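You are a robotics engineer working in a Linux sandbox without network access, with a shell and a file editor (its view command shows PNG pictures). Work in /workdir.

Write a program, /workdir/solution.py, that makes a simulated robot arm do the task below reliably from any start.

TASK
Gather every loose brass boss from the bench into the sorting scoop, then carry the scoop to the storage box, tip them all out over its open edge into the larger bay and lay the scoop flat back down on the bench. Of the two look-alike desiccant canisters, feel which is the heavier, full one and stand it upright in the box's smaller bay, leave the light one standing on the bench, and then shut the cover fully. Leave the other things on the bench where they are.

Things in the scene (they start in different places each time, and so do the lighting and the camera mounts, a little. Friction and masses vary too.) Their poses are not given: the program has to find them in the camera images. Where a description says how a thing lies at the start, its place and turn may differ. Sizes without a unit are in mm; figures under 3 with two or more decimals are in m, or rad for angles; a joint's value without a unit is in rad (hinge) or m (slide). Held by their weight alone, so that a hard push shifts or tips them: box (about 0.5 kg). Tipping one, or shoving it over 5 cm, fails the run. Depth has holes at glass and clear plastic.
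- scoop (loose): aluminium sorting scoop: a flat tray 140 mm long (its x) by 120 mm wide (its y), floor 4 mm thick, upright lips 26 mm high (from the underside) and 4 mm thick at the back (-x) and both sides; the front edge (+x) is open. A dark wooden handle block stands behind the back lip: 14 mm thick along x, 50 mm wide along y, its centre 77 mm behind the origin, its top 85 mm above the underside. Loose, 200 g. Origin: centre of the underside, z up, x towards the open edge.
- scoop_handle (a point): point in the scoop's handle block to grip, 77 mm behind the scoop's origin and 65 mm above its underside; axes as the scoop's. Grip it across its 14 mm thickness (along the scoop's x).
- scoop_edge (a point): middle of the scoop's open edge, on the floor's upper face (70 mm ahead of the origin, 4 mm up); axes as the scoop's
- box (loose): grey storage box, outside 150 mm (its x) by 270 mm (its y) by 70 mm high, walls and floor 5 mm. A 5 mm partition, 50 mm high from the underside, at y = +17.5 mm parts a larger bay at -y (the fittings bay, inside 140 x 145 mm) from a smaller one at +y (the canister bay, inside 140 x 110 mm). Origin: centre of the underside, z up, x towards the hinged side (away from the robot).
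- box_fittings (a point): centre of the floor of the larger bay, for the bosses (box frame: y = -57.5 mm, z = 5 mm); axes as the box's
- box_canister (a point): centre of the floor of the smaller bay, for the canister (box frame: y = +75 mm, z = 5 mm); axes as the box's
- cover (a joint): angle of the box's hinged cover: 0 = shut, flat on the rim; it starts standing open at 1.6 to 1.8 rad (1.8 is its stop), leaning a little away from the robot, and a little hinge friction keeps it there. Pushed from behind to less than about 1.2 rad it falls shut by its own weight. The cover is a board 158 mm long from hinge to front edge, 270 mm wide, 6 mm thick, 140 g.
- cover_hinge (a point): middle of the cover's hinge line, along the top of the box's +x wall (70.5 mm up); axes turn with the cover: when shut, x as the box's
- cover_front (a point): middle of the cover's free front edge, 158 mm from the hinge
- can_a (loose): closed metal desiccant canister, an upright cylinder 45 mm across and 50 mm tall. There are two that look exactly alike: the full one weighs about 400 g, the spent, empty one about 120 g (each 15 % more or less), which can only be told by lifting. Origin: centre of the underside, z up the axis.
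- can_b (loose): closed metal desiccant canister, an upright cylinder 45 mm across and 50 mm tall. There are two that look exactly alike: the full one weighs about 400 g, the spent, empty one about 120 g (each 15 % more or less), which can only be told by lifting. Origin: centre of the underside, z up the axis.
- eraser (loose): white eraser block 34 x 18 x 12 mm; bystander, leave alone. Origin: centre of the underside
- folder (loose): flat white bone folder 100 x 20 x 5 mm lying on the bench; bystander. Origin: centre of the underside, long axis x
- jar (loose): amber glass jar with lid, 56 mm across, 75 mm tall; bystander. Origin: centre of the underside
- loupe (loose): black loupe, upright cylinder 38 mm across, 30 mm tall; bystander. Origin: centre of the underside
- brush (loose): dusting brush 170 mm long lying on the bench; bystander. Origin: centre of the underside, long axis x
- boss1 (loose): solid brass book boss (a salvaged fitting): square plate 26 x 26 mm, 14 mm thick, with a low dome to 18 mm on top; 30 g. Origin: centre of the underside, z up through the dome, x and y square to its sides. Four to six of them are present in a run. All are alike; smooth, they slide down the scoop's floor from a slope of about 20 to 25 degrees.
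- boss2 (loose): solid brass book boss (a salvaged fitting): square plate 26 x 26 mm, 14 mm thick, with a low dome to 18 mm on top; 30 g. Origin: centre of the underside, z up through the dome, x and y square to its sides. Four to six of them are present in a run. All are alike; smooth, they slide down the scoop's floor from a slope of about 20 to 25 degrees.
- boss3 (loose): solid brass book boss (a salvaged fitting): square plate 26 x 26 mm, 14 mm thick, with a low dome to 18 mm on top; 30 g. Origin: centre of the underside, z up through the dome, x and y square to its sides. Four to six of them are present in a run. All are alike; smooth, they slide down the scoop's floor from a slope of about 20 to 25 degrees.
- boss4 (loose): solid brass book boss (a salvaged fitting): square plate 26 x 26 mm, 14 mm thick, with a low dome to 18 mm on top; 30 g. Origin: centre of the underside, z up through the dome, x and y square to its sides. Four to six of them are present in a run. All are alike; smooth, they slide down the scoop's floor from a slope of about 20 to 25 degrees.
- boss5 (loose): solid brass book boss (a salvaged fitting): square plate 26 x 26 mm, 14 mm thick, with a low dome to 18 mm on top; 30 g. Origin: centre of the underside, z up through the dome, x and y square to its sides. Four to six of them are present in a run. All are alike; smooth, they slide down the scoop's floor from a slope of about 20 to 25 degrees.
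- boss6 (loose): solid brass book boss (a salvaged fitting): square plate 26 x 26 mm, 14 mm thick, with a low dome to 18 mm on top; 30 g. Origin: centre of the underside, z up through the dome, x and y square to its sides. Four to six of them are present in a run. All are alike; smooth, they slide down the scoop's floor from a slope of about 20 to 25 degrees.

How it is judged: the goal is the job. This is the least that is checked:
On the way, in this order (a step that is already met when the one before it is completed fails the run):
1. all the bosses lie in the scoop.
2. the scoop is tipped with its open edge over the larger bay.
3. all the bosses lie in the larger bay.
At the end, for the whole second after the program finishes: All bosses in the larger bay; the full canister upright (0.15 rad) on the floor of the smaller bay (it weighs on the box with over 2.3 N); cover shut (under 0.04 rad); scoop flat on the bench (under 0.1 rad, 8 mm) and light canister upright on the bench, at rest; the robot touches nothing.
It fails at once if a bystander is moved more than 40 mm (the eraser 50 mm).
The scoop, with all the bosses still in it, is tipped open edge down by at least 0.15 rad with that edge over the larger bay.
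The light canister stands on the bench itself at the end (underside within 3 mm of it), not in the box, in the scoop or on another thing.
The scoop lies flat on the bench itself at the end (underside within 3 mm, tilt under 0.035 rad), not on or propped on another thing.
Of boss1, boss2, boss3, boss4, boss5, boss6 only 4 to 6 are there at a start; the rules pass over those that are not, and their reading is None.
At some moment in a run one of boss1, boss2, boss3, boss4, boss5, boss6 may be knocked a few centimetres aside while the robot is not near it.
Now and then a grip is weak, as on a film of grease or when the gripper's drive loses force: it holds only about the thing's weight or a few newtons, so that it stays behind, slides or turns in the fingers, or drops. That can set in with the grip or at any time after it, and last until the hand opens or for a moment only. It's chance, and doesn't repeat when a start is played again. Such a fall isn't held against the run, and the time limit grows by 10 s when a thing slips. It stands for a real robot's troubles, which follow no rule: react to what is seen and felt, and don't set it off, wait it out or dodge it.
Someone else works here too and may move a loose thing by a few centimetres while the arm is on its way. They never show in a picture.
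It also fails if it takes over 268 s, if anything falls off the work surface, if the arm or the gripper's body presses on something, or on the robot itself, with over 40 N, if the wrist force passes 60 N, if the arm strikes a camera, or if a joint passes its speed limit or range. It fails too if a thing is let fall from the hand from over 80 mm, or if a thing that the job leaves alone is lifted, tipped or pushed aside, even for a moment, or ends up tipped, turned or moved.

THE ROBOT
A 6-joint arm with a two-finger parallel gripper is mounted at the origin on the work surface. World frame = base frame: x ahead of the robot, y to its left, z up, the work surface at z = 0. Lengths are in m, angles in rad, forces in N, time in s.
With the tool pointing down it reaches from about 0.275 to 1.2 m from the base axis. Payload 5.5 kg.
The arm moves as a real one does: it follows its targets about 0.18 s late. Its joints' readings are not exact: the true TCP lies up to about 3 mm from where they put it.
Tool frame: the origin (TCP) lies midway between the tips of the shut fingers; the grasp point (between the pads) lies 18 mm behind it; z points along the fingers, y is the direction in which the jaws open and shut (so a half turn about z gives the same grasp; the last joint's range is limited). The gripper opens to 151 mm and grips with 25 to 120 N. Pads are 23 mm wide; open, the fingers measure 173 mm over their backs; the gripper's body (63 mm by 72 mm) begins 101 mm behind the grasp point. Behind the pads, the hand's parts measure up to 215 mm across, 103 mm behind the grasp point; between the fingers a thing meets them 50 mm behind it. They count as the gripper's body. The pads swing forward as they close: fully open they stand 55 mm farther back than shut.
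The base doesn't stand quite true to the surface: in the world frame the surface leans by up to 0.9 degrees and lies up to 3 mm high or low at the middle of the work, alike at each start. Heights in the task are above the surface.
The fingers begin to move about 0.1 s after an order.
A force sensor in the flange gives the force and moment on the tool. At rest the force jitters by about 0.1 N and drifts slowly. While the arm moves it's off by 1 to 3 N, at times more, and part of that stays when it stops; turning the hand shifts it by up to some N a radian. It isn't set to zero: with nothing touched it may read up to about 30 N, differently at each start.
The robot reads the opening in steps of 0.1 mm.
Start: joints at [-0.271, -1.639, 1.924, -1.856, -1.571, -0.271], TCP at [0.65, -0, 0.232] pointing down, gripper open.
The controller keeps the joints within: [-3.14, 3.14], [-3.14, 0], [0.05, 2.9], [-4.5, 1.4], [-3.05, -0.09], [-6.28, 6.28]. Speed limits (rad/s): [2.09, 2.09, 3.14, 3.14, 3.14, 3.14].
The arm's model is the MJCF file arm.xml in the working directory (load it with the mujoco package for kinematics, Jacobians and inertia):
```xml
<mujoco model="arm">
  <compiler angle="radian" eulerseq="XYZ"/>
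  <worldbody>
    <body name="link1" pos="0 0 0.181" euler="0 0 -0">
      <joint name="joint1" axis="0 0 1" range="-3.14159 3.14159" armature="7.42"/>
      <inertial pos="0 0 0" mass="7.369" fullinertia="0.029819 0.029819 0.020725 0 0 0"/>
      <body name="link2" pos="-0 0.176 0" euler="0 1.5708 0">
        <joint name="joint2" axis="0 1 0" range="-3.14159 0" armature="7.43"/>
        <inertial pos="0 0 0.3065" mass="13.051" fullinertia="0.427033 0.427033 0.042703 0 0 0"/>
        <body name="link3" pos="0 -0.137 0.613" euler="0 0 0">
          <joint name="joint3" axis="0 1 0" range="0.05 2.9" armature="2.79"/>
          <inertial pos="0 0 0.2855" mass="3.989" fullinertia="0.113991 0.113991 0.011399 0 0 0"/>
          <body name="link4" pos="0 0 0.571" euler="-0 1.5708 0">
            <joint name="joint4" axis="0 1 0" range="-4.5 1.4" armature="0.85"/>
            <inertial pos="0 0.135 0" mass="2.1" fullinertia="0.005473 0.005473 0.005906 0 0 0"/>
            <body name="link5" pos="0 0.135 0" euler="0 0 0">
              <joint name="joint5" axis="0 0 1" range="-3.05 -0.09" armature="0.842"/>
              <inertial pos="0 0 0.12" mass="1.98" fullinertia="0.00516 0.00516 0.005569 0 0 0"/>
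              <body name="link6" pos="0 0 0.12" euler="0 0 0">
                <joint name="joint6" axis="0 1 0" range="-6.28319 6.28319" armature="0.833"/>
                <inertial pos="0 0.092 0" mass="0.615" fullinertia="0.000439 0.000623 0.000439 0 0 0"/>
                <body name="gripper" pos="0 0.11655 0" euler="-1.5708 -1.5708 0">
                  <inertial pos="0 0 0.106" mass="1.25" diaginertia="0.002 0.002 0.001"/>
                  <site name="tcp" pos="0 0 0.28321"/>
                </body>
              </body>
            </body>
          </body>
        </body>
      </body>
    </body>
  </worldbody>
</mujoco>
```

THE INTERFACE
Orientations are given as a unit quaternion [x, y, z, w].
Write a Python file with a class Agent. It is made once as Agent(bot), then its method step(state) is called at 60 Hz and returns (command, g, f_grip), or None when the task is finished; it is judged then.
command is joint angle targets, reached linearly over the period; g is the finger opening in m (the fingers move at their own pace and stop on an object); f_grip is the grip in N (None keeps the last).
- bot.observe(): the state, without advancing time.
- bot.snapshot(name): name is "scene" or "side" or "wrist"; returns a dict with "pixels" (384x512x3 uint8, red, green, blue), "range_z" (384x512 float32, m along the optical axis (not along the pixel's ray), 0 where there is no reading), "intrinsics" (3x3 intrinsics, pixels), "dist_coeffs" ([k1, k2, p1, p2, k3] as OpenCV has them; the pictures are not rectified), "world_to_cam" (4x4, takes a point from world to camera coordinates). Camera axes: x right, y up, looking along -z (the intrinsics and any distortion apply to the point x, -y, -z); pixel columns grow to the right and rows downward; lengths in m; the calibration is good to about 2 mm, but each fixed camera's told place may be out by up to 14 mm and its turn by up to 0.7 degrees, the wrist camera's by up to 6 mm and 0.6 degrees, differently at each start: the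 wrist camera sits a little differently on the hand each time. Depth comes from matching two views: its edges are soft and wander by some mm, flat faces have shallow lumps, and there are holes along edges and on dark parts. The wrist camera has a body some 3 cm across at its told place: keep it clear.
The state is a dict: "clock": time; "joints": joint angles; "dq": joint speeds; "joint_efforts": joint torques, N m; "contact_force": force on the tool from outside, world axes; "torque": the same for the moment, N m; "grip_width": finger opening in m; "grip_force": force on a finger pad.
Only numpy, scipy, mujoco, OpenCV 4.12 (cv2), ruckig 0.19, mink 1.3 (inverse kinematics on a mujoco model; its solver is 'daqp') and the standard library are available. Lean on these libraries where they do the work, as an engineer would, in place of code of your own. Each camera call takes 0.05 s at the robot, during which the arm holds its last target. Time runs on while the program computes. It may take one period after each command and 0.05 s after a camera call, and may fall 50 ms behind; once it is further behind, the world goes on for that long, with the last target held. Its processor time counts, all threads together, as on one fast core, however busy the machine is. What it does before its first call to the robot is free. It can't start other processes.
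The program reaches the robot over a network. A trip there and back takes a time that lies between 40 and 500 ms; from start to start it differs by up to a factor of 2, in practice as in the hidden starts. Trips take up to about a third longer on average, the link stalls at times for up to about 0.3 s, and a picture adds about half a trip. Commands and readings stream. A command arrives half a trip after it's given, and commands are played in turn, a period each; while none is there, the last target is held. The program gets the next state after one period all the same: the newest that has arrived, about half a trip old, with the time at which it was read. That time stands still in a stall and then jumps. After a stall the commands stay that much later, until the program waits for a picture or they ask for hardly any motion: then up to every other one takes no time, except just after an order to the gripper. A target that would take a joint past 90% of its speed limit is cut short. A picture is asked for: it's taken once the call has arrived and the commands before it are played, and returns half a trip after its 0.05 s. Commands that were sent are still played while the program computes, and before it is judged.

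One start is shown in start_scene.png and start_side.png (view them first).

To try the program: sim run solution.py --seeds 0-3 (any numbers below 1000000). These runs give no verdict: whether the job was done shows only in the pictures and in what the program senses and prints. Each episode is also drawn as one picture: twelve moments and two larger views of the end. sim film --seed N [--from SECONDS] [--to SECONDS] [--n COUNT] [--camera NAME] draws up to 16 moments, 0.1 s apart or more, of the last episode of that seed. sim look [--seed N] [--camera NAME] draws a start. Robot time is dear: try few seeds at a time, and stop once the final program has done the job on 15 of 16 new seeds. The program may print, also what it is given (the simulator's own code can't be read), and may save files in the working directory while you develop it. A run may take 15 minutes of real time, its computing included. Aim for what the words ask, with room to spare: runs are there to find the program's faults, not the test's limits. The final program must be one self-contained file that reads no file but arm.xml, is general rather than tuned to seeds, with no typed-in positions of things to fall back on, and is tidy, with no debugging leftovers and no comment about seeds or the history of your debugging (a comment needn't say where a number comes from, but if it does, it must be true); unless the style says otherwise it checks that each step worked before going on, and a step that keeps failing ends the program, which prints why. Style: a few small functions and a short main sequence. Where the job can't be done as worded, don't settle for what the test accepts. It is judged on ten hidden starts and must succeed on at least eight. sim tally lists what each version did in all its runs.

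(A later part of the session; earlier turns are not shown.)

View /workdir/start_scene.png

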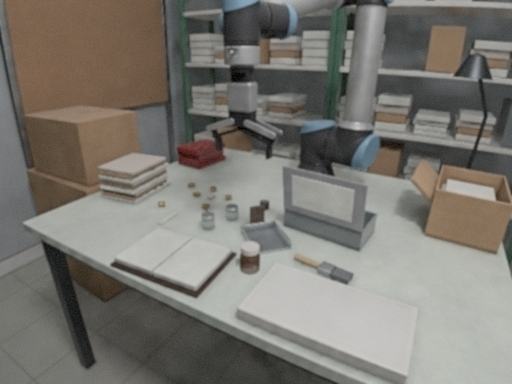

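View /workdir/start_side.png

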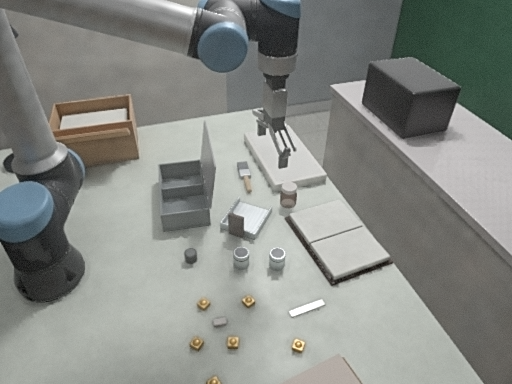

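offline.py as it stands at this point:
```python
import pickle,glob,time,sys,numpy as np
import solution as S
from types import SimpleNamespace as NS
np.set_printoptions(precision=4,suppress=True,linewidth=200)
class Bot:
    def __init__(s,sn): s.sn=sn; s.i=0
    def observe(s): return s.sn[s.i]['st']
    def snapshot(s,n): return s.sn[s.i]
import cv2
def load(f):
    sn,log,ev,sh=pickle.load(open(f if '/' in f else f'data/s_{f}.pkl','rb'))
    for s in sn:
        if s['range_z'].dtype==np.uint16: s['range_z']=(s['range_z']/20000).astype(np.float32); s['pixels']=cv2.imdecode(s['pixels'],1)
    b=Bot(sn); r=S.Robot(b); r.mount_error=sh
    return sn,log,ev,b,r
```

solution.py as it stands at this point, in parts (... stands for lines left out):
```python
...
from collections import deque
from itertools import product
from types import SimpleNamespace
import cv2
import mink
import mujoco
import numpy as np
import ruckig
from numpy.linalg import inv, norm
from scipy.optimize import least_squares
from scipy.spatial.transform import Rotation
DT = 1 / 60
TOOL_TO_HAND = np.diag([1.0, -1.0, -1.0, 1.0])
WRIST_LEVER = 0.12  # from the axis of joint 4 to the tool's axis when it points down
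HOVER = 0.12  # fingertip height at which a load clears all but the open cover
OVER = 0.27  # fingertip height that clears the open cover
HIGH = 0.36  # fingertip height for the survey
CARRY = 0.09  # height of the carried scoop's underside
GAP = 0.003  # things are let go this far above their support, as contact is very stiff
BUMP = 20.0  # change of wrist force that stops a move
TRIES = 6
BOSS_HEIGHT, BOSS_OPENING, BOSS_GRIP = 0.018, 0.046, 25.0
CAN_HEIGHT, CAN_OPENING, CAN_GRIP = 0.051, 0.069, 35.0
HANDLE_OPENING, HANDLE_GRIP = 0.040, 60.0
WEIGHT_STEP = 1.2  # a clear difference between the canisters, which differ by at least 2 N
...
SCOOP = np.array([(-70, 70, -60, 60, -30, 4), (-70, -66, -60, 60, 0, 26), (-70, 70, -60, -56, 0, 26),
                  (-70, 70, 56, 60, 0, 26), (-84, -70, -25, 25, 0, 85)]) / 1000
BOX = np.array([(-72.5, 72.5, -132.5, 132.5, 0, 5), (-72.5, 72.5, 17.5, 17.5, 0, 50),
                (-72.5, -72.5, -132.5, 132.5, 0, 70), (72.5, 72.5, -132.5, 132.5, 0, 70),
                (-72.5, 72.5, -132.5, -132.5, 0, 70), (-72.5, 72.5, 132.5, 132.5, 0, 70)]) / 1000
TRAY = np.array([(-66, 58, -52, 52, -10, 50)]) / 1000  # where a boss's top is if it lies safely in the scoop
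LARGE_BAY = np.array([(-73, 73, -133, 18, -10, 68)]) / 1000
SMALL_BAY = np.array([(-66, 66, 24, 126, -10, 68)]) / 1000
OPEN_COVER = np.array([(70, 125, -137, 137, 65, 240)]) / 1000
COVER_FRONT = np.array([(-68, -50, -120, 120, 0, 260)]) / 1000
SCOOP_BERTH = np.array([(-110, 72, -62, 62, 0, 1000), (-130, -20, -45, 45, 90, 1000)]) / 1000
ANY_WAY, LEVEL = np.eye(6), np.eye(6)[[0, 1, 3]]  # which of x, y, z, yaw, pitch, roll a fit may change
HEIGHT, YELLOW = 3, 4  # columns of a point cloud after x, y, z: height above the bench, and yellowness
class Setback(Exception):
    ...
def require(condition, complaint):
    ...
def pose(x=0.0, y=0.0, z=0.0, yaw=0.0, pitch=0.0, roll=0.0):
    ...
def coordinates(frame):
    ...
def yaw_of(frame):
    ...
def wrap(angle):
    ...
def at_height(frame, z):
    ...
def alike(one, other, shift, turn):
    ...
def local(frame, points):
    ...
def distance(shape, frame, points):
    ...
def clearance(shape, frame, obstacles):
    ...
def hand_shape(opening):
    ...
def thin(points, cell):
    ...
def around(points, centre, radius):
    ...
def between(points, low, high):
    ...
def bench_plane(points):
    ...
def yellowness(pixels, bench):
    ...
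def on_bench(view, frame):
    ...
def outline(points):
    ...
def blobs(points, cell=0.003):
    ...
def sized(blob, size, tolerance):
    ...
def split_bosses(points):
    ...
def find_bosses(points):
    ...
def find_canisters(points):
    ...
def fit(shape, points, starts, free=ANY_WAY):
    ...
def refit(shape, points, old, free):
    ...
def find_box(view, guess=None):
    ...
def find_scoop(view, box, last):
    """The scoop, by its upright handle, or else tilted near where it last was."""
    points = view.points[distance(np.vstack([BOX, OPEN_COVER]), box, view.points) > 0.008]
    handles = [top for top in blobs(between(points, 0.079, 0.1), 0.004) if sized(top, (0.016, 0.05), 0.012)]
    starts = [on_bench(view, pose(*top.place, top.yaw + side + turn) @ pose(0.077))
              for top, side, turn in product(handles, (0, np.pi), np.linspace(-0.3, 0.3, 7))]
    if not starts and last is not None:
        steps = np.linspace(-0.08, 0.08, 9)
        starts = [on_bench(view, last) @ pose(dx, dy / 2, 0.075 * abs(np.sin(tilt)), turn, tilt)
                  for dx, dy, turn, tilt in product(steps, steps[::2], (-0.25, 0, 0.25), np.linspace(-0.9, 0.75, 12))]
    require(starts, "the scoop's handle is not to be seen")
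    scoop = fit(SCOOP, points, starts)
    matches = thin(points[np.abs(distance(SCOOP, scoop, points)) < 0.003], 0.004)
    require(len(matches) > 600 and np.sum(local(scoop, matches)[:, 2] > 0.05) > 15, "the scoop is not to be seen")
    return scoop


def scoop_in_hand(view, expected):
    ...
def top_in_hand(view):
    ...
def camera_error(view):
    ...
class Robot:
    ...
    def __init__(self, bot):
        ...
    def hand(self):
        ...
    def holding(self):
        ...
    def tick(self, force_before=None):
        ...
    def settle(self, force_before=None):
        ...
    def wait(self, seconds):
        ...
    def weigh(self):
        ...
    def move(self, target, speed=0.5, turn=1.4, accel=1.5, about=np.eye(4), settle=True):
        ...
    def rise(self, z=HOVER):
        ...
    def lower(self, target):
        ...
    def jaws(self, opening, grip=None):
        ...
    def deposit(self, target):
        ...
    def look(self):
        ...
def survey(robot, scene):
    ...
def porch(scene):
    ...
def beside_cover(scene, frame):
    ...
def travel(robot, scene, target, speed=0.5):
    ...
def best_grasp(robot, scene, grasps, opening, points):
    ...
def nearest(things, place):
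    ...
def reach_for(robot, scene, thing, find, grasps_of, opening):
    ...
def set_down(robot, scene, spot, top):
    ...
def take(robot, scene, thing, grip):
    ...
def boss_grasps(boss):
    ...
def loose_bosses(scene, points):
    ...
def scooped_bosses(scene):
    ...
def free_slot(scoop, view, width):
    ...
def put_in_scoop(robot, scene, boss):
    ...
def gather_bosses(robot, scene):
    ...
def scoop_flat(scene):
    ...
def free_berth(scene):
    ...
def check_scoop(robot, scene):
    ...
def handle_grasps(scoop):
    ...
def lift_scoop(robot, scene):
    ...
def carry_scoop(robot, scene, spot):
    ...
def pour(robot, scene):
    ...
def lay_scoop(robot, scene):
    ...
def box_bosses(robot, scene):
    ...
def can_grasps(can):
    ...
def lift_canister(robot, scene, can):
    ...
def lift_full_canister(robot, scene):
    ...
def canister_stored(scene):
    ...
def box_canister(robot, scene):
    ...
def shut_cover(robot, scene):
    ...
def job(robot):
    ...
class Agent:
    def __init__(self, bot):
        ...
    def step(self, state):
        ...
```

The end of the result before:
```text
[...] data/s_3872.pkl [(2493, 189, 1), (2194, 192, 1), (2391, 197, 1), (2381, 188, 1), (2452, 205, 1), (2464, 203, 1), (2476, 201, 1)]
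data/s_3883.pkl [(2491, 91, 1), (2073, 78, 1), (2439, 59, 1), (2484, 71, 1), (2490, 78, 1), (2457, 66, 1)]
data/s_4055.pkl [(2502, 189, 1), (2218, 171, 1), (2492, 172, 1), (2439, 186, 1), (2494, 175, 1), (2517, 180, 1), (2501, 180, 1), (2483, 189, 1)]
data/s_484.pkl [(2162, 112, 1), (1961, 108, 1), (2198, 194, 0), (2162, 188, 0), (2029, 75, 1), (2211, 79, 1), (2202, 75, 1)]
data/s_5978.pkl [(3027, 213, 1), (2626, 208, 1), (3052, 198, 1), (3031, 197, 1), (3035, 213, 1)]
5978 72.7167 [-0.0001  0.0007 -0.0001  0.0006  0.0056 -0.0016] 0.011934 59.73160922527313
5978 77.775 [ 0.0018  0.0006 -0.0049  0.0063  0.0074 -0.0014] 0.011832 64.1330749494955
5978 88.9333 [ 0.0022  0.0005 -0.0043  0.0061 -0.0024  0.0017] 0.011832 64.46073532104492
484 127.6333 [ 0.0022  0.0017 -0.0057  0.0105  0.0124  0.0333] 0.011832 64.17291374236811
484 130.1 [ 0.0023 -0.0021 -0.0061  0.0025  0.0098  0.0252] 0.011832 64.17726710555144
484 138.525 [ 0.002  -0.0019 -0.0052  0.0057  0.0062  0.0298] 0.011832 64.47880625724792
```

```bash
cd /workdir; sed -i 's/len(matches) > 600/len(matches) > 1200/' solution.py; awk 'length>125{print FILENAME": "FNR": "length}' solution.py; wc -l solution.py; sed -n '1,62p;395,700p' solution.py
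```

```text
solution.py: 494: 127
solution.py: 567: 126
solution.py: 608: 127
774 solution.py
"""Scoop the brass bosses into the storage box, add the full canister and shut the cover.

Everything is found with the wrist camera, and looked at again just before it is touched.
Steps are generators that yield one command a period. A step that finds it has not worked
raises Setback; any load is then put back, the bench is surveyed afresh and the step is retried.
Poses are 4x4 matrices. The hand frame is the tool frame turned so that z points up the fingers.
"""
from collections import deque
from itertools import product
from types import SimpleNamespace

import cv2
import mink
import mujoco
import numpy as np
import ruckig
from numpy.linalg import inv, norm
from scipy.optimize import least_squares
from scipy.spatial.transform import Rotation

DT = 1 / 60
TOOL_TO_HAND = np.diag([1.0, -1.0, -1.0, 1.0])
WRIST_LEVER = 0.12  # from the axis of joint 4 to the tool's axis when it points down
HOVER = 0.12  # fingertip height at which a load clears all but the open cover
OVER = 0.27  # fingertip height that clears the open cover
HIGH = 0.36  # fingertip height for the survey
CARRY = 0.09  # height of the carried scoop's underside
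GAP = 0.003  # things are let go this far above their support, as contact is very stiff
BUMP = 20.0  # change of wrist force that stops a move
TRIES = 6

BOSS_HEIGHT, BOSS_OPENING, BOSS_GRIP = 0.018, 0.046, 25.0
CAN_HEIGHT, CAN_OPENING, CAN_GRIP = 0.051, 0.069, 35.0
HANDLE_OPENING, HANDLE_GRIP = 0.040, 60.0
WEIGHT_STEP = 1.2  # a clear difference between the canisters, which differ by at least 2 N

# Shapes are unions of blocks (x0, x1, y0, y1, z0, z1), each in its own frame.
# So that a fit cannot match the wrong face, the scoop's floor is extended downwards and the box's walls are mid-planes.
SCOOP = np.array([(-70, 70, -60, 60, -30, 4), (-70, -66, -60, 60, 0, 26), (-70, 70, -60, -56, 0, 26),
                  (-70, 70, 56, 60, 0, 26), (-84, -70, -25, 25, 0, 85)]) / 1000
BOX = np.array([(-72.5, 72.5, -132.5, 132.5, 0, 5), (-72.5, 72.5, 17.5, 17.5, 0, 50),
                (-72.5, -72.5, -132.5, 132.5, 0, 70), (72.5, 72.5, -132.5, 132.5, 0, 70),
                (-72.5, 72.5, -132.5, -132.5, 0, 70), (-72.5, 72.5, 132.5, 132.5, 0, 70)]) / 1000
TRAY = np.array([(-66, 58, -52, 52, -10, 50)]) / 1000  # where a boss's top is if it lies safely in the scoop
LARGE_BAY = np.array([(-73, 73, -133, 18, -10, 68)]) / 1000
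SMALL_BAY = np.array([(-66, 66, 24, 126, -10, 68)]) / 1000
OPEN_COVER = np.array([(70, 125, -137, 137, 65, 240)]) / 1000
COVER_FRONT = np.array([(-68, -50, -120, 120, 0, 260)]) / 1000
SCOOP_BERTH = np.array([(-110, 72, -62, 62, 0, 1000), (-130, -20, -45, 45, 90, 1000)]) / 1000

ANY_WAY, LEVEL = np.eye(6), np.eye(6)[[0, 1, 3]]  # which of x, y, z, yaw, pitch, roll a fit may change
HEIGHT, YELLOW = 3, 4  # columns of a point cloud after x, y, z: height above the bench, and yellowness


class Setback(Exception):
    """A step has not worked; the message says why."""


def require(condition, complaint):
    if not condition:
        raise Setback(complaint)

    def deposit(self, target):
        """Lower the load to the target and let go; meeting the support a little early counts as arriving."""
        try:
            yield from self.lower(target)
        except Setback:
            require(self.hand[2, 3] - target[2, 3] < 0.012, "the load met something on its way down")
        require(self.holding, "the load slipped from the fingers")
        yield from self.jaws(self.state["grip_width"] + 0.011)

    def look(self):
        """A view: the bench plane, the points that rise from it, and the points near the fingers in the hand frame."""
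        shot = self.bot.snapshot("wrist")
        hand, depth = inv(shot["world_to_cam"]) @ inv(self.mount), shot["range_z"]
        near = (self.rays * depth[..., None]) @ self.mount[:3, :3].T + (self.mount[:3, 3] - self.mount_error)
        fingers = (np.abs(near[..., 0]) < 0.045) & (np.abs(near[..., 1]) < 0.12) & (near[..., 2] > -0.012)
        smeared = np.hypot(*np.gradient(np.where(depth > 0, depth, np.nan))) > 0.016 * depth
        free = (depth > 0) & ~smeared & (cv2.dilate(fingers.astype(np.uint8), np.ones((7, 7))) == 0)
        world = near[free] @ hand[:3, :3].T + hand[:3, 3]
        plane = bench_plane(world)
        height = world[:, 2] - world[:, :2] @ plane[:2] - plane[2]
        points = np.c_[world, height, yellowness(shot["pixels"][free], np.abs(height) < 0.002)]
        return SimpleNamespace(plane=plane, points=between(points, 0.0025, 0.26), hand=hand, near=near[fingers])


# ---------------------------------------------------------------- finding and handling things

def survey(robot, scene):
    """Sweep the camera over the bench from left to right and note where everything is."""
    yield from robot.rise(HIGH)
    robot.opening, robot.grip, views = 0.0, None, []
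    for y in (0.40, 0.18, -0.04, -0.26):
        yield from robot.move(pose(0.45, y, HIGH, -np.pi / 2))
        yield from robot.jaws(0.0)
        if scene.box is None and not views:
            robot.mount_error += camera_error(robot.look())
        views.append(robot.look())
    scene.plane = views[2].plane
    scene.points = around(np.vstack([view.points for view in views]), np.array([0.5, 0]), 0.62)
    scene.points = scene.points[norm(scene.points[:, :2], axis=1) > 0.27]  # nearer the base is the arm itself
    scene.tall = thin(between(scene.points, 0.1, 1), 0.008)
    scene.box = find_box(scene, scene.box)
    scene.scoop = find_scoop(scene, scene.box, scene.scoop)


def porch(scene):
    """The spot off the large bay's end from which the box is entered without meeting the cover."""
    return scene.box @ pose(-0.02, -0.25)


def beside_cover(scene, frame):
    return local(scene.box, frame[:3, 3])[1] > -0.15


def travel(robot, scene, target, speed=0.5):
    """Go to a hover pose, over or round the open cover; stay above the pose if it is too near something tall."""
    if clearance(hand_shape(max(robot.opening, 0.045)), target, around(scene.tall, target[:3, 3], 0.2)) < 0.012:
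        target = at_height(target, OVER)
    yield from robot.rise()
    here = robot.hand
    if max(here[2, 3], target[2, 3]) > OVER - 0.01:
        yield from robot.rise(OVER)
        yield from robot.move(at_height(target, OVER), speed, settle=False)
    elif beside_cover(scene, here) != beside_cover(scene, target):
        yaw = yaw_of(here if beside_cover(scene, here) else target)
        yield from robot.move(pose(*porch(scene)[:2, 3], HOVER, yaw), speed, settle=False)
    yield from robot.move(target, speed)


def best_grasp(robot, scene, grasps, opening, points):
    """Of some (hand pose, penalty) pairs, the pose with enough room and least turning, and its room."""
    centre, yaw = grasps[0][0][:3, 3], yaw_of(robot.hand)
    obstacles = np.vstack([thin(between(around(points, centre, 0.1), 0.005, 1), 0.003), around(scene.tall, centre, 0.2)])
    rooms = [clearance(hand_shape(opening), grasp, obstacles) for grasp, _ in grasps]
    best = np.argmax([min(room, 0.007) - penalty - 0.0004 * abs(wrap(yaw_of(grasp) - yaw))
                      for room, (grasp, penalty) in zip(rooms, grasps)])
    return grasps[best][0], rooms[best]


def nearest(things, place):
    require(things, "a thing is no longer where it was seen")
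    return min(things, key=lambda thing: norm(thing.place[:2] - place[:2]))


def reach_for(robot, scene, thing, find, grasps_of, opening):
    """Bring the open fingers round a thing, looking from hover height and again from just above it."""
    grasp, _ = best_grasp(robot, scene, grasps_of(thing), opening, scene.points)
    for _ in range(4):
        yield from robot.rise()
        robot.opening = opening
        yield from travel(robot, scene, at_height(grasp, HOVER) @ pose(-0.025))
        yield from robot.jaws(opening)
        points, expected = robot.look().points, thing.place
        thing = nearest(find(around(points, expected, 0.15)), expected)
        grasp, room = best_grasp(robot, scene, grasps_of(thing), opening, points)
        if norm(thing.place[:2] - expected[:2]) > 0.012:
            continue
        require(room > 0.001, "there is no room for the fingers")
        yield from robot.move(at_height(grasp, robot.hand[2, 3]), settle=False)
        yield from robot.move(at_height(grasp, thing.place[2] + 0.025), speed=0.25, accel=1.0)
        if any(norm(seen.place[:2] - thing.place[:2]) < 0.005 for seen in find(around(robot.look().points, thing.place, 0.1))):
            yield from robot.lower(grasp)
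            return thing
    raise Setback("a thing is not seen where the fingers are")


def set_down(robot, scene, spot, top):
    """Stand the held thing below a spot, where its top will be a given height above the bench."""
    if norm(robot.hand[:2, 3] - spot[:2, 3]) > 0.005:
        yield from travel(robot, scene, at_height(spot, HOVER), speed=0.3)
    require(robot.holding, "the load slipped from the fingers")
    view = robot.look()
    yield from robot.deposit(on_bench(view, spot) @ pose(z=GAP + max(top - top_in_hand(view), 0.0)))


def take(robot, scene, thing, grip):
    """Close the fingers, and note how to put the thing back."""
    yield from robot.jaws(0.0, grip)
    require(robot.holding, "the fingers closed on nothing")
    spot = robot.hand
    scene.put_back = lambda: set_down(robot, scene, spot, thing.height)


# ---------------------------------------------------------------- bosses

def boss_grasps(boss):
    """Square across the middle if there is room, otherwise off-centre or askew."""
    x, y, top = boss.place
    tip = max(top - boss.height + 0.004, top - 0.013)
    return [(pose(x, y, tip, boss.yaw + quarter * np.pi / 2 + skew) @ pose(shift), 0.006 * abs(skew) + 0.25 * abs(shift))
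            for quarter, skew, shift in product(range(4), (0, -0.25, 0.25, -0.5, 0.5), (0, -0.007, 0.007))]


def loose_bosses(scene, points):
    """Bosses that are neither in the scoop nor poured into the large bay."""
    if scene.tipped:
        points = points[distance(LARGE_BAY, scene.box, points) > 0]
    return [boss for boss in find_bosses(points) if distance(TRAY, scene.scoop, boss.place) > 0]


def scooped_bosses(scene):
    return [boss for boss in find_bosses(scene.points) if distance(TRAY, scene.scoop, boss.place) <= 0]


def free_slot(scoop, view, width):
    """Rearmost spot on the scoop's floor with room for a boss and the fingers at its sides."""
    half = width / 2 + 0.002
    footprint = np.array([(-half, half, -half - 0.01, half + 0.01, 0, 1)])
    brass = thin(between(view.points[view.points[:, YELLOW] > 0], 0.012, 0.06), 0.003)
    slots = [scoop @ pose(x, y, 0.004) for x in np.arange(-0.042, 0.045, 0.003) for y in (-0.023, 0.023, -0.012, 0.012, 0)]
    rooms = np.array([clearance(footprint, slot, around(brass, slot[:3, 3], 0.06)) for slot in slots])
    scores = np.minimum(rooms, 0.004) + 0.0015 * (np.arange(len(slots)) % 5 < 2)
    require(rooms[scores.argmax()] > 0.001, "there is no room in the scoop")
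    return slots[scores.argmax()]


def put_in_scoop(robot, scene, boss):
    sides = [(scene.scoop @ pose(z=0.01, yaw=yaw), 0) for yaw in (0, np.pi)]
    side, _ = best_grasp(robot, scene, sides, 0.08, scene.tall)
    yield from travel(robot, scene, at_height(side, HOVER) @ pose(-0.06))
    require(robot.holding, "a boss slipped from the fingers")
    view = robot.look()
    scene.scoop = refit(SCOOP, view.points, on_bench(view, scene.scoop), LEVEL)
    slot = free_slot(scene.scoop, view, max(robot.state["grip_width"], 0.025))
    hang = max(np.clip(boss.height, BOSS_HEIGHT, 0.027) - top_in_hand(view), 0.0)
    yield from robot.deposit(slot @ pose(z=hang + GAP, yaw=np.pi * (side is sides[1][0])))


def gather_bosses(robot, scene):
    """Put every loose boss into the scoop, and see that none has gone missing."""
    loose = loose_bosses(scene, scene.points)
    expected = len(loose) + len(scooped_bosses(scene))
    for boss in sorted(loose, key=lambda boss: -norm(boss.place - scene.scoop[:3, 3])):
        boss = yield from reach_for(robot, scene, boss, lambda points: loose_bosses(scene, points), boss_grasps, BOSS_OPENING)
        yield from take(robot, scene, boss, BOSS_GRIP)
        yield from put_in_scoop(robot, scene, boss)
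    if loose:
        yield from survey(robot, scene)
    require(not loose_bosses(scene, scene.points), "a boss still lies loose")
    require(len(scooped_bosses(scene)) >= max(expected, 0 if scene.tipped else 4), "too few bosses are in the scoop")


# ---------------------------------------------------------------- scoop

def scoop_flat(scene):
    return alike(scene.scoop, on_bench(scene, scene.scoop), 0.004, 0.03)


def free_berth(scene):
    """A clear patch of bench for the scoop, near the porch."""
    own = distance(np.vstack([SCOOP, TRAY]), scene.scoop, scene.points) < 0.01
    obstacles = thin(between(around(scene.points[~own], porch(scene)[:3, 3], 0.35), 0.0045, 1), 0.005)
    steps = np.linspace(-0.15, 0.15, 13)
    spots = [porch(scene) @ pose(dx, dy, 0, np.pi / 2) for dx, dy in product(steps, steps[:8])]
    spots = [spot for spot in spots if norm((spot @ pose(-0.077))[:2, 3]) > 0.34]
    spot = max(spots, key=lambda spot: min(clearance(SCOOP_BERTH, spot, obstacles), 0.015)
               - 0.02 * norm(spot[:2, 3] - porch(scene)[:2, 3]))
    require(clearance(SCOOP_BERTH, spot, obstacles) > 0.002, "there is no clear place for the scoop")
    return spot


def check_scoop(robot, scene):
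    """Make sure that the scoop sits in the fingers as it did; returns the view of all else."""
    require(robot.holding, "the scoop slipped from the fingers")
    view = robot.look()
    before, scene.held = scene.held, scoop_in_hand(view, scene.held)
    scene.scoop = robot.hand @ scene.held
    require(alike(before, scene.held, 0.008, 0.08), "the scoop has shifted in the fingers")
    view.points = view.points[distance(SCOOP, scene.scoop @ pose(z=0.005), view.points) > 0.008]
    return view


def handle_grasps(scoop):
    """Deep and central if there is room; the camera is on the side that will face away from the cover."""
    return [(scoop @ pose(-0.077, y, z, np.pi / 2), 0.2 * (abs(y) + z)) for z, y in product((0.04, 0.056), (0, -0.012, 0.012))]


def lift_scoop(robot, scene):
    """Grip the handle and lift just enough to see that the scoop comes along."""
    grasp, _ = handle_grasps(scene.scoop)[0]
    flat = scoop_flat(scene)
    yield from robot.rise()
    robot.opening = HANDLE_OPENING
    yield from travel(robot, scene, at_height(grasp, max(HOVER, grasp[2, 3] + 0.1)) @ pose(-0.06))
    yield from robot.jaws(HANDLE_OPENING)
    view = robot.look()
    scene.scoop = refit(SCOOP, view.points, scene.scoop, ANY_WAY)
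    scene.berth = scene.scoop if flat else free_berth(scene)
    others = view.points[distance(SCOOP, scene.scoop, view.points) > 0.008]
    grasp, room = best_grasp(robot, scene, handle_grasps(scene.scoop), HANDLE_OPENING, others)
    require(room > 0.001, "there is no room for the hand at the scoop's handle")
    yield from robot.lower(grasp)
    yield from robot.jaws(0.0, HANDLE_GRIP)
    scene.held, scene.put_back = inv(grasp) @ scene.scoop, lambda: lay_scoop(robot, scene)
    yield from robot.move(pose(z=0.015) @ grasp, speed=0.1)
    check_scoop(robot, scene)


def carry_scoop(robot, scene, spot):
    """Raise and level the scoop and take it above a spot, making any large turn at the porch."""
    edge, z = scene.held @ pose(0.07), spot[2, 3] + CARRY
    limits = dict(speed=0.3, turn=1.1, accel=0.8, settle=False)
    yield from robot.move(at_height(robot.hand @ edge, z), about=edge, **limits)
    yaws = [yaw_of(robot.hand @ scene.held), yaw_of(spot)]
    stops = [pose(*porch(scene)[:2, 3], z, yaw) for yaw in yaws] if abs(wrap(yaws[1] - yaws[0])) > 0.7 else []
    if beside_cover(scene, robot.hand @ edge):
        stops = stops or [pose(*porch(scene)[:2, 3], z, yaws[0])]
    for stop in stops + [at_height(spot, z)]:
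        yield from robot.move(stop, about=scene.held, **limits)
        require(robot.holding, "the scoop slipped from the fingers")
        scene.scoop = stop
    yield from robot.settle()


def pour(robot, scene):
    """Tip the scoop about its open edge over the large bay, slowly while the bosses start to slide."""
    yield from carry_scoop(robot, scene, porch(scene) @ pose(yaw=np.pi / 2))
    scene.box = find_box(check_scoop(robot, scene), scene.box)
    x = 0.002  # this view shows the walls' near faces, which puts the box slightly towards the camera
    for z, tilt, turn in ((CARRY, 0, 0.5), (0.074, 0.3, 0.5), (0.058, 0.55, 0.16), (0.058, 0.72, 0.4)):
        require(robot.holding, "the scoop slipped from the fingers")
        yield from robot.move(scene.box @ pose(x, -0.09, z, np.pi / 2, tilt), speed=0.2, turn=turn, accel=0.8,
                              about=scene.held @ pose(0.07), settle=False)
        scene.scoop, scene.tipped = robot.hand @ scene.held, scene.tipped or tilt > 0
    yield from robot.wait(0.8)


def lay_scoop(robot, scene):
    if norm((robot.hand @ scene.held)[:2, 3] - scene.berth[:2, 3]) > 0.02:
        yield from carry_scoop(robot, scene, scene.berth)
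    require(robot.holding, "the scoop slipped from the fingers")
    view = robot.look()
    scene.held, scene.scoop = scoop_in_hand(view, scene.held), on_bench(view, scene.berth)
    yield from robot.deposit(scene.scoop @ pose(z=GAP + 0.001) @ inv(scene.held))
    yield from robot.jaws(HANDLE_OPENING)


def box_bosses(robot, scene):
    if not scoop_flat(scene):
        yield from lift_scoop(robot, scene)
        yield from lay_scoop(robot, scene)
        yield from survey(robot, scene)
        require(scoop_flat(scene), "the scoop does not lie flat")
    yield from gather_bosses(robot, scene)
    if scooped_bosses(scene):
        yield from lift_scoop(robot, scene)
        yield from pour(robot, scene)
        yield from lay_scoop(robot, scene)
        yield from survey(robot, scene)
    require(not loose_bosses(scene, scene.points) and not scooped_bosses(scene), "a boss is not in the large bay")
    require(scoop_flat(scene), "the scoop does not lie flat")


# ---------------------------------------------------------------- canisters and cover

def can_grasps(can):
    return [(pose(*can.place, yaw) @ pose(z=-0.032), 0) for yaw in np.arange(16) * np.pi / 8]


def lift_canister(robot, scene, can):
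    """Lift a canister just clear of the bench; returns it as last seen, and its weight."""
    can = yield from reach_for(robot, scene, can, find_canisters, can_grasps, CAN_OPENING)
    unloaded = yield from robot.weigh()
    yield from take(robot, scene, can, CAN_GRIP)
    yield from robot.move(pose(z=0.015) @ robot.hand, speed=0.05, accel=0.3)
    loaded = yield from robot.weigh()
    require(robot.holding and top_in_hand(robot.look()) > 0.023, "the canister slid in the fingers")
```

```bash
cd /workdir; python - <<'E'
s=open('solution.py').read()
def rep(a,b):
    global s
    assert s.count(a)==1,(a,s.count(a)); s=s.replace(a,b)
def span(a,b,new):
    global s
    i=s.index(a); j=s.index(b,i); s=s[:i]+new+s[j:]
rep("from itertools import product","from itertools import pairwise, product")
span("def beside_cover","def best_grasp",'''def clear_of_cover(scene, route):
    line = np.vstack([np.linspace(start[:3, 3], end[:3, 3], 40) for start, end in pairwise(route)])
    return distance(OPEN_COVER, scene.box, line).min() > 0.07


def travel(robot, scene, target, speed=0.5):
    """Go to a hover pose directly, by the porch or over the cover; stay above it if something tall is too near."""
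    yield from robot.rise()
    if clearance(hand_shape(max(robot.opening, 0.045)), target, around(scene.tall, target[:3, 3], 0.2)) < 0.012:
        target = at_height(target, OVER)
    here, via = robot.hand, pose(*porch(scene)[:2, 3], HOVER, yaw_of(target))
    routes = [[target], [via, target]] if max(here[2, 3], target[2, 3]) < OVER - 0.01 else []
    route = next((route for route in routes if clear_of_cover(scene, [here, *route])), None)
    if route is None:
        yield from robot.rise(OVER)
        route = [at_height(target, OVER), target]
    for stop in route:
        yield from robot.move(stop, speed, settle=stop is target)


''')
span("def carry_scoop","def pour",'''def backed_off(scene, frame):
    """A frame moved away from the box's end, if need be, until the scoop and hand can swing round there."""
    return scene.box @ pose(y=min(-0.29 - local(scene.box, frame[:3, 3])[1], 0)) @ inv(scene.box) @ frame


def carry_scoop(robot, scene, spot):
    """Raise and level the scoop and take it above a spot, turning it well away from the cover."""
    edge, goal = scene.held @ pose(0.07), at_height(spot, spot[2, 3] + CARRY)
    limits = dict(speed=0.3, turn=1.1, accel=0.8, settle=False)
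    yield from robot.move(at_height(robot.hand @ edge, goal[2, 3]), about=edge, **limits)
    for stop in (backed_off(scene, robot.hand @ scene.held), backed_off(scene, goal), goal):
        yield from robot.move(stop, about=scene.held, **limits)
        require(robot.holding, "the scoop slipped from the fingers")
        scene.scoop = stop
    yield from robot.settle()


''')
span("    slots = [scoop @ pose(x, y, 0.004)","def put_in_scoop",'''    slots = [(scoop @ pose(x, y, 0.004), 0.0015 * (abs(y) < 0.02))
             for x, y in product(np.arange(-0.042, 0.045, 0.003), (-0.023, 0.023, -0.012, 0.012, 0))]
    slot, _ = max(slots, key=lambda slot: min(clearance(footprint, slot[0], brass), 0.004) - slot[1])
    require(clearance(footprint, slot, brass) > 0.001, "there is no room in the scoop")
    return slot


''')
rep("Rearmost spot on the scoop's floor with room for a boss and the fingers at its sides.","Rearmost spot on the scoop's floor, for choice in one of two rows, with room for a boss and the fingers.")
rep('''        if any(norm(seen.place[:2] - thing.place[:2]) < 0.005 for seen in find(around(robot.look().points, thing.place, 0.1))):
''','''        below = find(around(robot.look().points, thing.place, 0.1))
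        if any(norm(seen.place[:2] - thing.place[:2]) < 0.005 for seen in below):
''')
rep("        boss = yield from reach_for(robot, scene, boss, lambda points: loose_bosses(scene, points), boss_grasps, BOSS_OPENING)","        boss = yield from reach_for(robot, scene, boss, partial(loose_bosses, scene), boss_grasps, BOSS_OPENING)")
rep("from itertools","from functools import partial\nfrom itertools")
rep("0.2 * (abs(y) + z)) for z, y","0.2 * (abs(y) + z))\n            for z, y")
open('solution.py','w').write(s)
E
python -c "import solution"; python mkdev.py; rm data/r_* data/s_*; time sim run dev.py --seeds 3,100-106 | grep -v picture
```

```text
seed 3: ran (156.75 s, 2.7 s of it while the program computed)
  peaks (forces smoothed over 0.04 s; joint_speed as a share of its limit): {'wrist_N': 10.76, 'joint_speed': 0.74}; upsets: ['boss1 was moved 25 mm at 9.0 s', 'boss6 knocked at 29.9 s']
  printed:
    id 3827
    the full canister weighs 3.8 N, the other 1.0 N
    job done
    survey@0 reach_fo@7 put_in_s@13 reach_fo@18 put_in_s@23 reach_fo@28 put_in_s@34 reach_fo@38 put_in_s@44 reach_fo@48 put_in_s@54 reach_fo@59 put_in_s@65 survey@69 lift_sco@76 pour@83 lay_scoo@94 survey@102 lift_can@109 reach_fo@109 set_down@117 lift_can@118 reach_fo@118 set_down@125 lift_can@127 reach_fo@127 set_down@137 survey@142 shut_cov@149
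seed 100: ran (122.01 s, 2.5 s of it while the program computed)
  peaks (forces smoothed over 0.04 s; joint_speed as a share of its limit): {'wrist_N': 8.94, 'joint_speed': 0.72}; upsets: ['boss6 knocked at 7.1 s']
  printed:
    id 9363
    the full canister weighs 3.9 N, the other 1.1 N
    job done
    survey@0 reach_fo@7 put_in_s@13 reach_fo@18 put_in_s@23 reach_fo@28 put_in_s@33 reach_fo@38 put_in_s@44 survey@48 lift_sco@55 pour@61 lay_scoo@71 survey@78 lift_can@85 reach_fo@85 set_down@93 lift_can@94 reach_fo@94 set_down@105 survey@107 shut_cov@115
seed 101: ran (146.23 s, 2.69 s of it while the program computed)
  peaks (forces smoothed over 0.04 s; joint_speed as a share of its limit): {'wrist_N': 11.73, 'joint_speed': 0.73}; upsets: ['boss3 knocked at 26.4 s']
  printed:
    id 8512
    the full canister weighs 3.8 N, the other 1.2 N
    job done
    survey@0 reach_fo@8 put_in_s@13 reach_fo@18 put_in_s@24 reach_fo@28 put_in_s@34 reach_fo@38 put_in_s@45 reach_fo@50 put_in_s@56 survey@60 lift_sco@68 pour@75 lay_scoo@85 survey@92 lift_can@100 reach_fo@100 set_down@108 lift_can@109 reach_fo@109 set_down@116 lift_can@118 reach_fo@118 set_down@129 survey@131 shut_cov@139
seed 102: ran (156.01 s, 2.99 s of it while the program computed)
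  peaks (forces smoothed over 0.04 s; joint_speed as a share of its limit): {'wrist_N': 10.39, 'joint_speed': 0.75}; upsets: ['boss1 was moved 26 mm at 9.4 s', 'boss4 knocked at 19.5 s']
  printed:
    id 7898
    47.0 s, box_bosses: a boss slipped from the fingers
    the full canister weighs 3.2 N, the other 1.2 N
    job done
    survey@0 reach_fo@7 put_in_s@13 reach_fo@18 put_in_s@23 reach_fo@28 put_in_s@35 reach_fo@39 put_in_s@45 survey@47 reach_fo@54 put_in_s@60 reach_fo@64 put_in_s@70 survey@75 lift_sco@82 pour@89 lay_scoo@97 survey@103 lift_can@111 reach_fo@111 set_down@118 lift_can@120 reach_fo@120 set_down@127 lift_can@128 reach_fo@128 set_down@139 survey@141 shut_cov@148
seed 103: ran (149.57 s, 2.88 s of it while the program computed)
  peaks (forces smoothed over 0.04 s; joint_speed as a share of its limit): {'wrist_N': 9.6, 'joint_speed': 0.72}; upsets: ['boss1 was moved 18 mm at 9.0 s', 'boss4 knocked at 20.3 s']
  printed:
    id 1709
    the full canister weighs 3.4 N, the other 0.9 N
    job done
    survey@0 reach_fo@7 put_in_s@13 reach_fo@18 put_in_s@25 reach_fo@30 put_in_s@36 reach_fo@41 put_in_s@46 reach_fo@51 put_in_s@56 reach_fo@60 put_in_s@66 survey@70 lift_sco@77 pour@83 lay_scoo@92 survey@99 lift_can@106 reach_fo@106 set_down@113 lift_can@115 reach_fo@115 set_down@121 lift_can@123 reach_fo@123 set_down@133 survey@135 shut_cov@142
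seed 104: ran (121.01 s, 2.4 s of it while the program computed)
  peaks (forces smoothed over 0.04 s; joint_speed as a share of its limit): {'wrist_N': 11.15, 'joint_speed': 0.68}; upsets: ['boss1 knocked at 29.1 s']
  printed:
    id 1675
    the full canister weighs 4.0 N, the other 1.4 N
    job done
    survey@0 reach_fo@7 put_in_s@13 reach_fo@18 put_in_s@23 reach_fo@28 put_in_s@33 reach_fo@37 put_in_s@43 survey@47 lift_sco@55 pour@60 lay_scoo@70 survey@77 lift_can@84 reach_fo@84 set_down@91 lift_can@93 reach_fo@93 set_down@104 survey@106 shut_cov@113
seed 105: ran (98.0 s, 3.27 s of it while the program computed)
  peaks (forces smoothed over 0.04 s; joint_speed as a share of its limit): {'wrist_N': 6.33, 'joint_speed': 0.66}; upsets: ['boss1 was moved 29 mm at 9.3 s', 'boss4 knocked at 26.3 s']
  printed:
    id 3169
    45.9 s, box_bosses: a thing is no longer where it was seen
    56.0 s, box_bosses: a thing is no longer where it was seen
    66.1 s, box_bosses: a thing is no longer where it was seen
    76.2 s, box_bosses: a thing is no longer where it was seen
    86.2 s, box_bosses: a thing is no longer where it was seen
    96.4 s, box_bosses: a thing is no longer where it was seen
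    giving up: box_bosses failed 6 times
    survey@0 reach_fo@7 put_in_s@14 reach_fo@20 put_in_s@25 reach_fo@31 put_in_s@37 reach_fo@42 survey@46 reach_fo@53 survey@56 reach_fo@63 survey@66 reach_fo@73 survey@76 reach_fo@83 survey@86 reach_fo@93
seed 106: ran (149.36 s, 3.08 s of it while the program computed)
  peaks (forces smoothed over 0.04 s; joint_speed as a share of its limit): {'wrist_N': 9.35, 'joint_speed': 0.81}; upsets: ['boss4 knocked at 40.3 s']
  printed:
    id 882
    62.1 s, box_bosses: the scoop has shifted in the fingers
    the full canister weighs 3.8 N, the other 1.2 N
    job done
    survey@0 reach_fo@8 put_in_s@14 reach_fo@19 put_in_s@24 reach_fo@29 put_in_s@34 reach_fo@39 put_in_s@44 survey@49 lift_sco@56 lay_scoo@62 survey@64 lift_sco@71 pour@77 lay_scoo@86 survey@94 lift_can@101 reach_fo@101 set_down@109 lift_can@110 reach_fo@110 set_down@117 lift_can@119 reach_fo@119 set_down@130 survey@134 shut_cov@142
8 run

real	4m31.710s
user	0m0.042s
sys	0m0.008s
```

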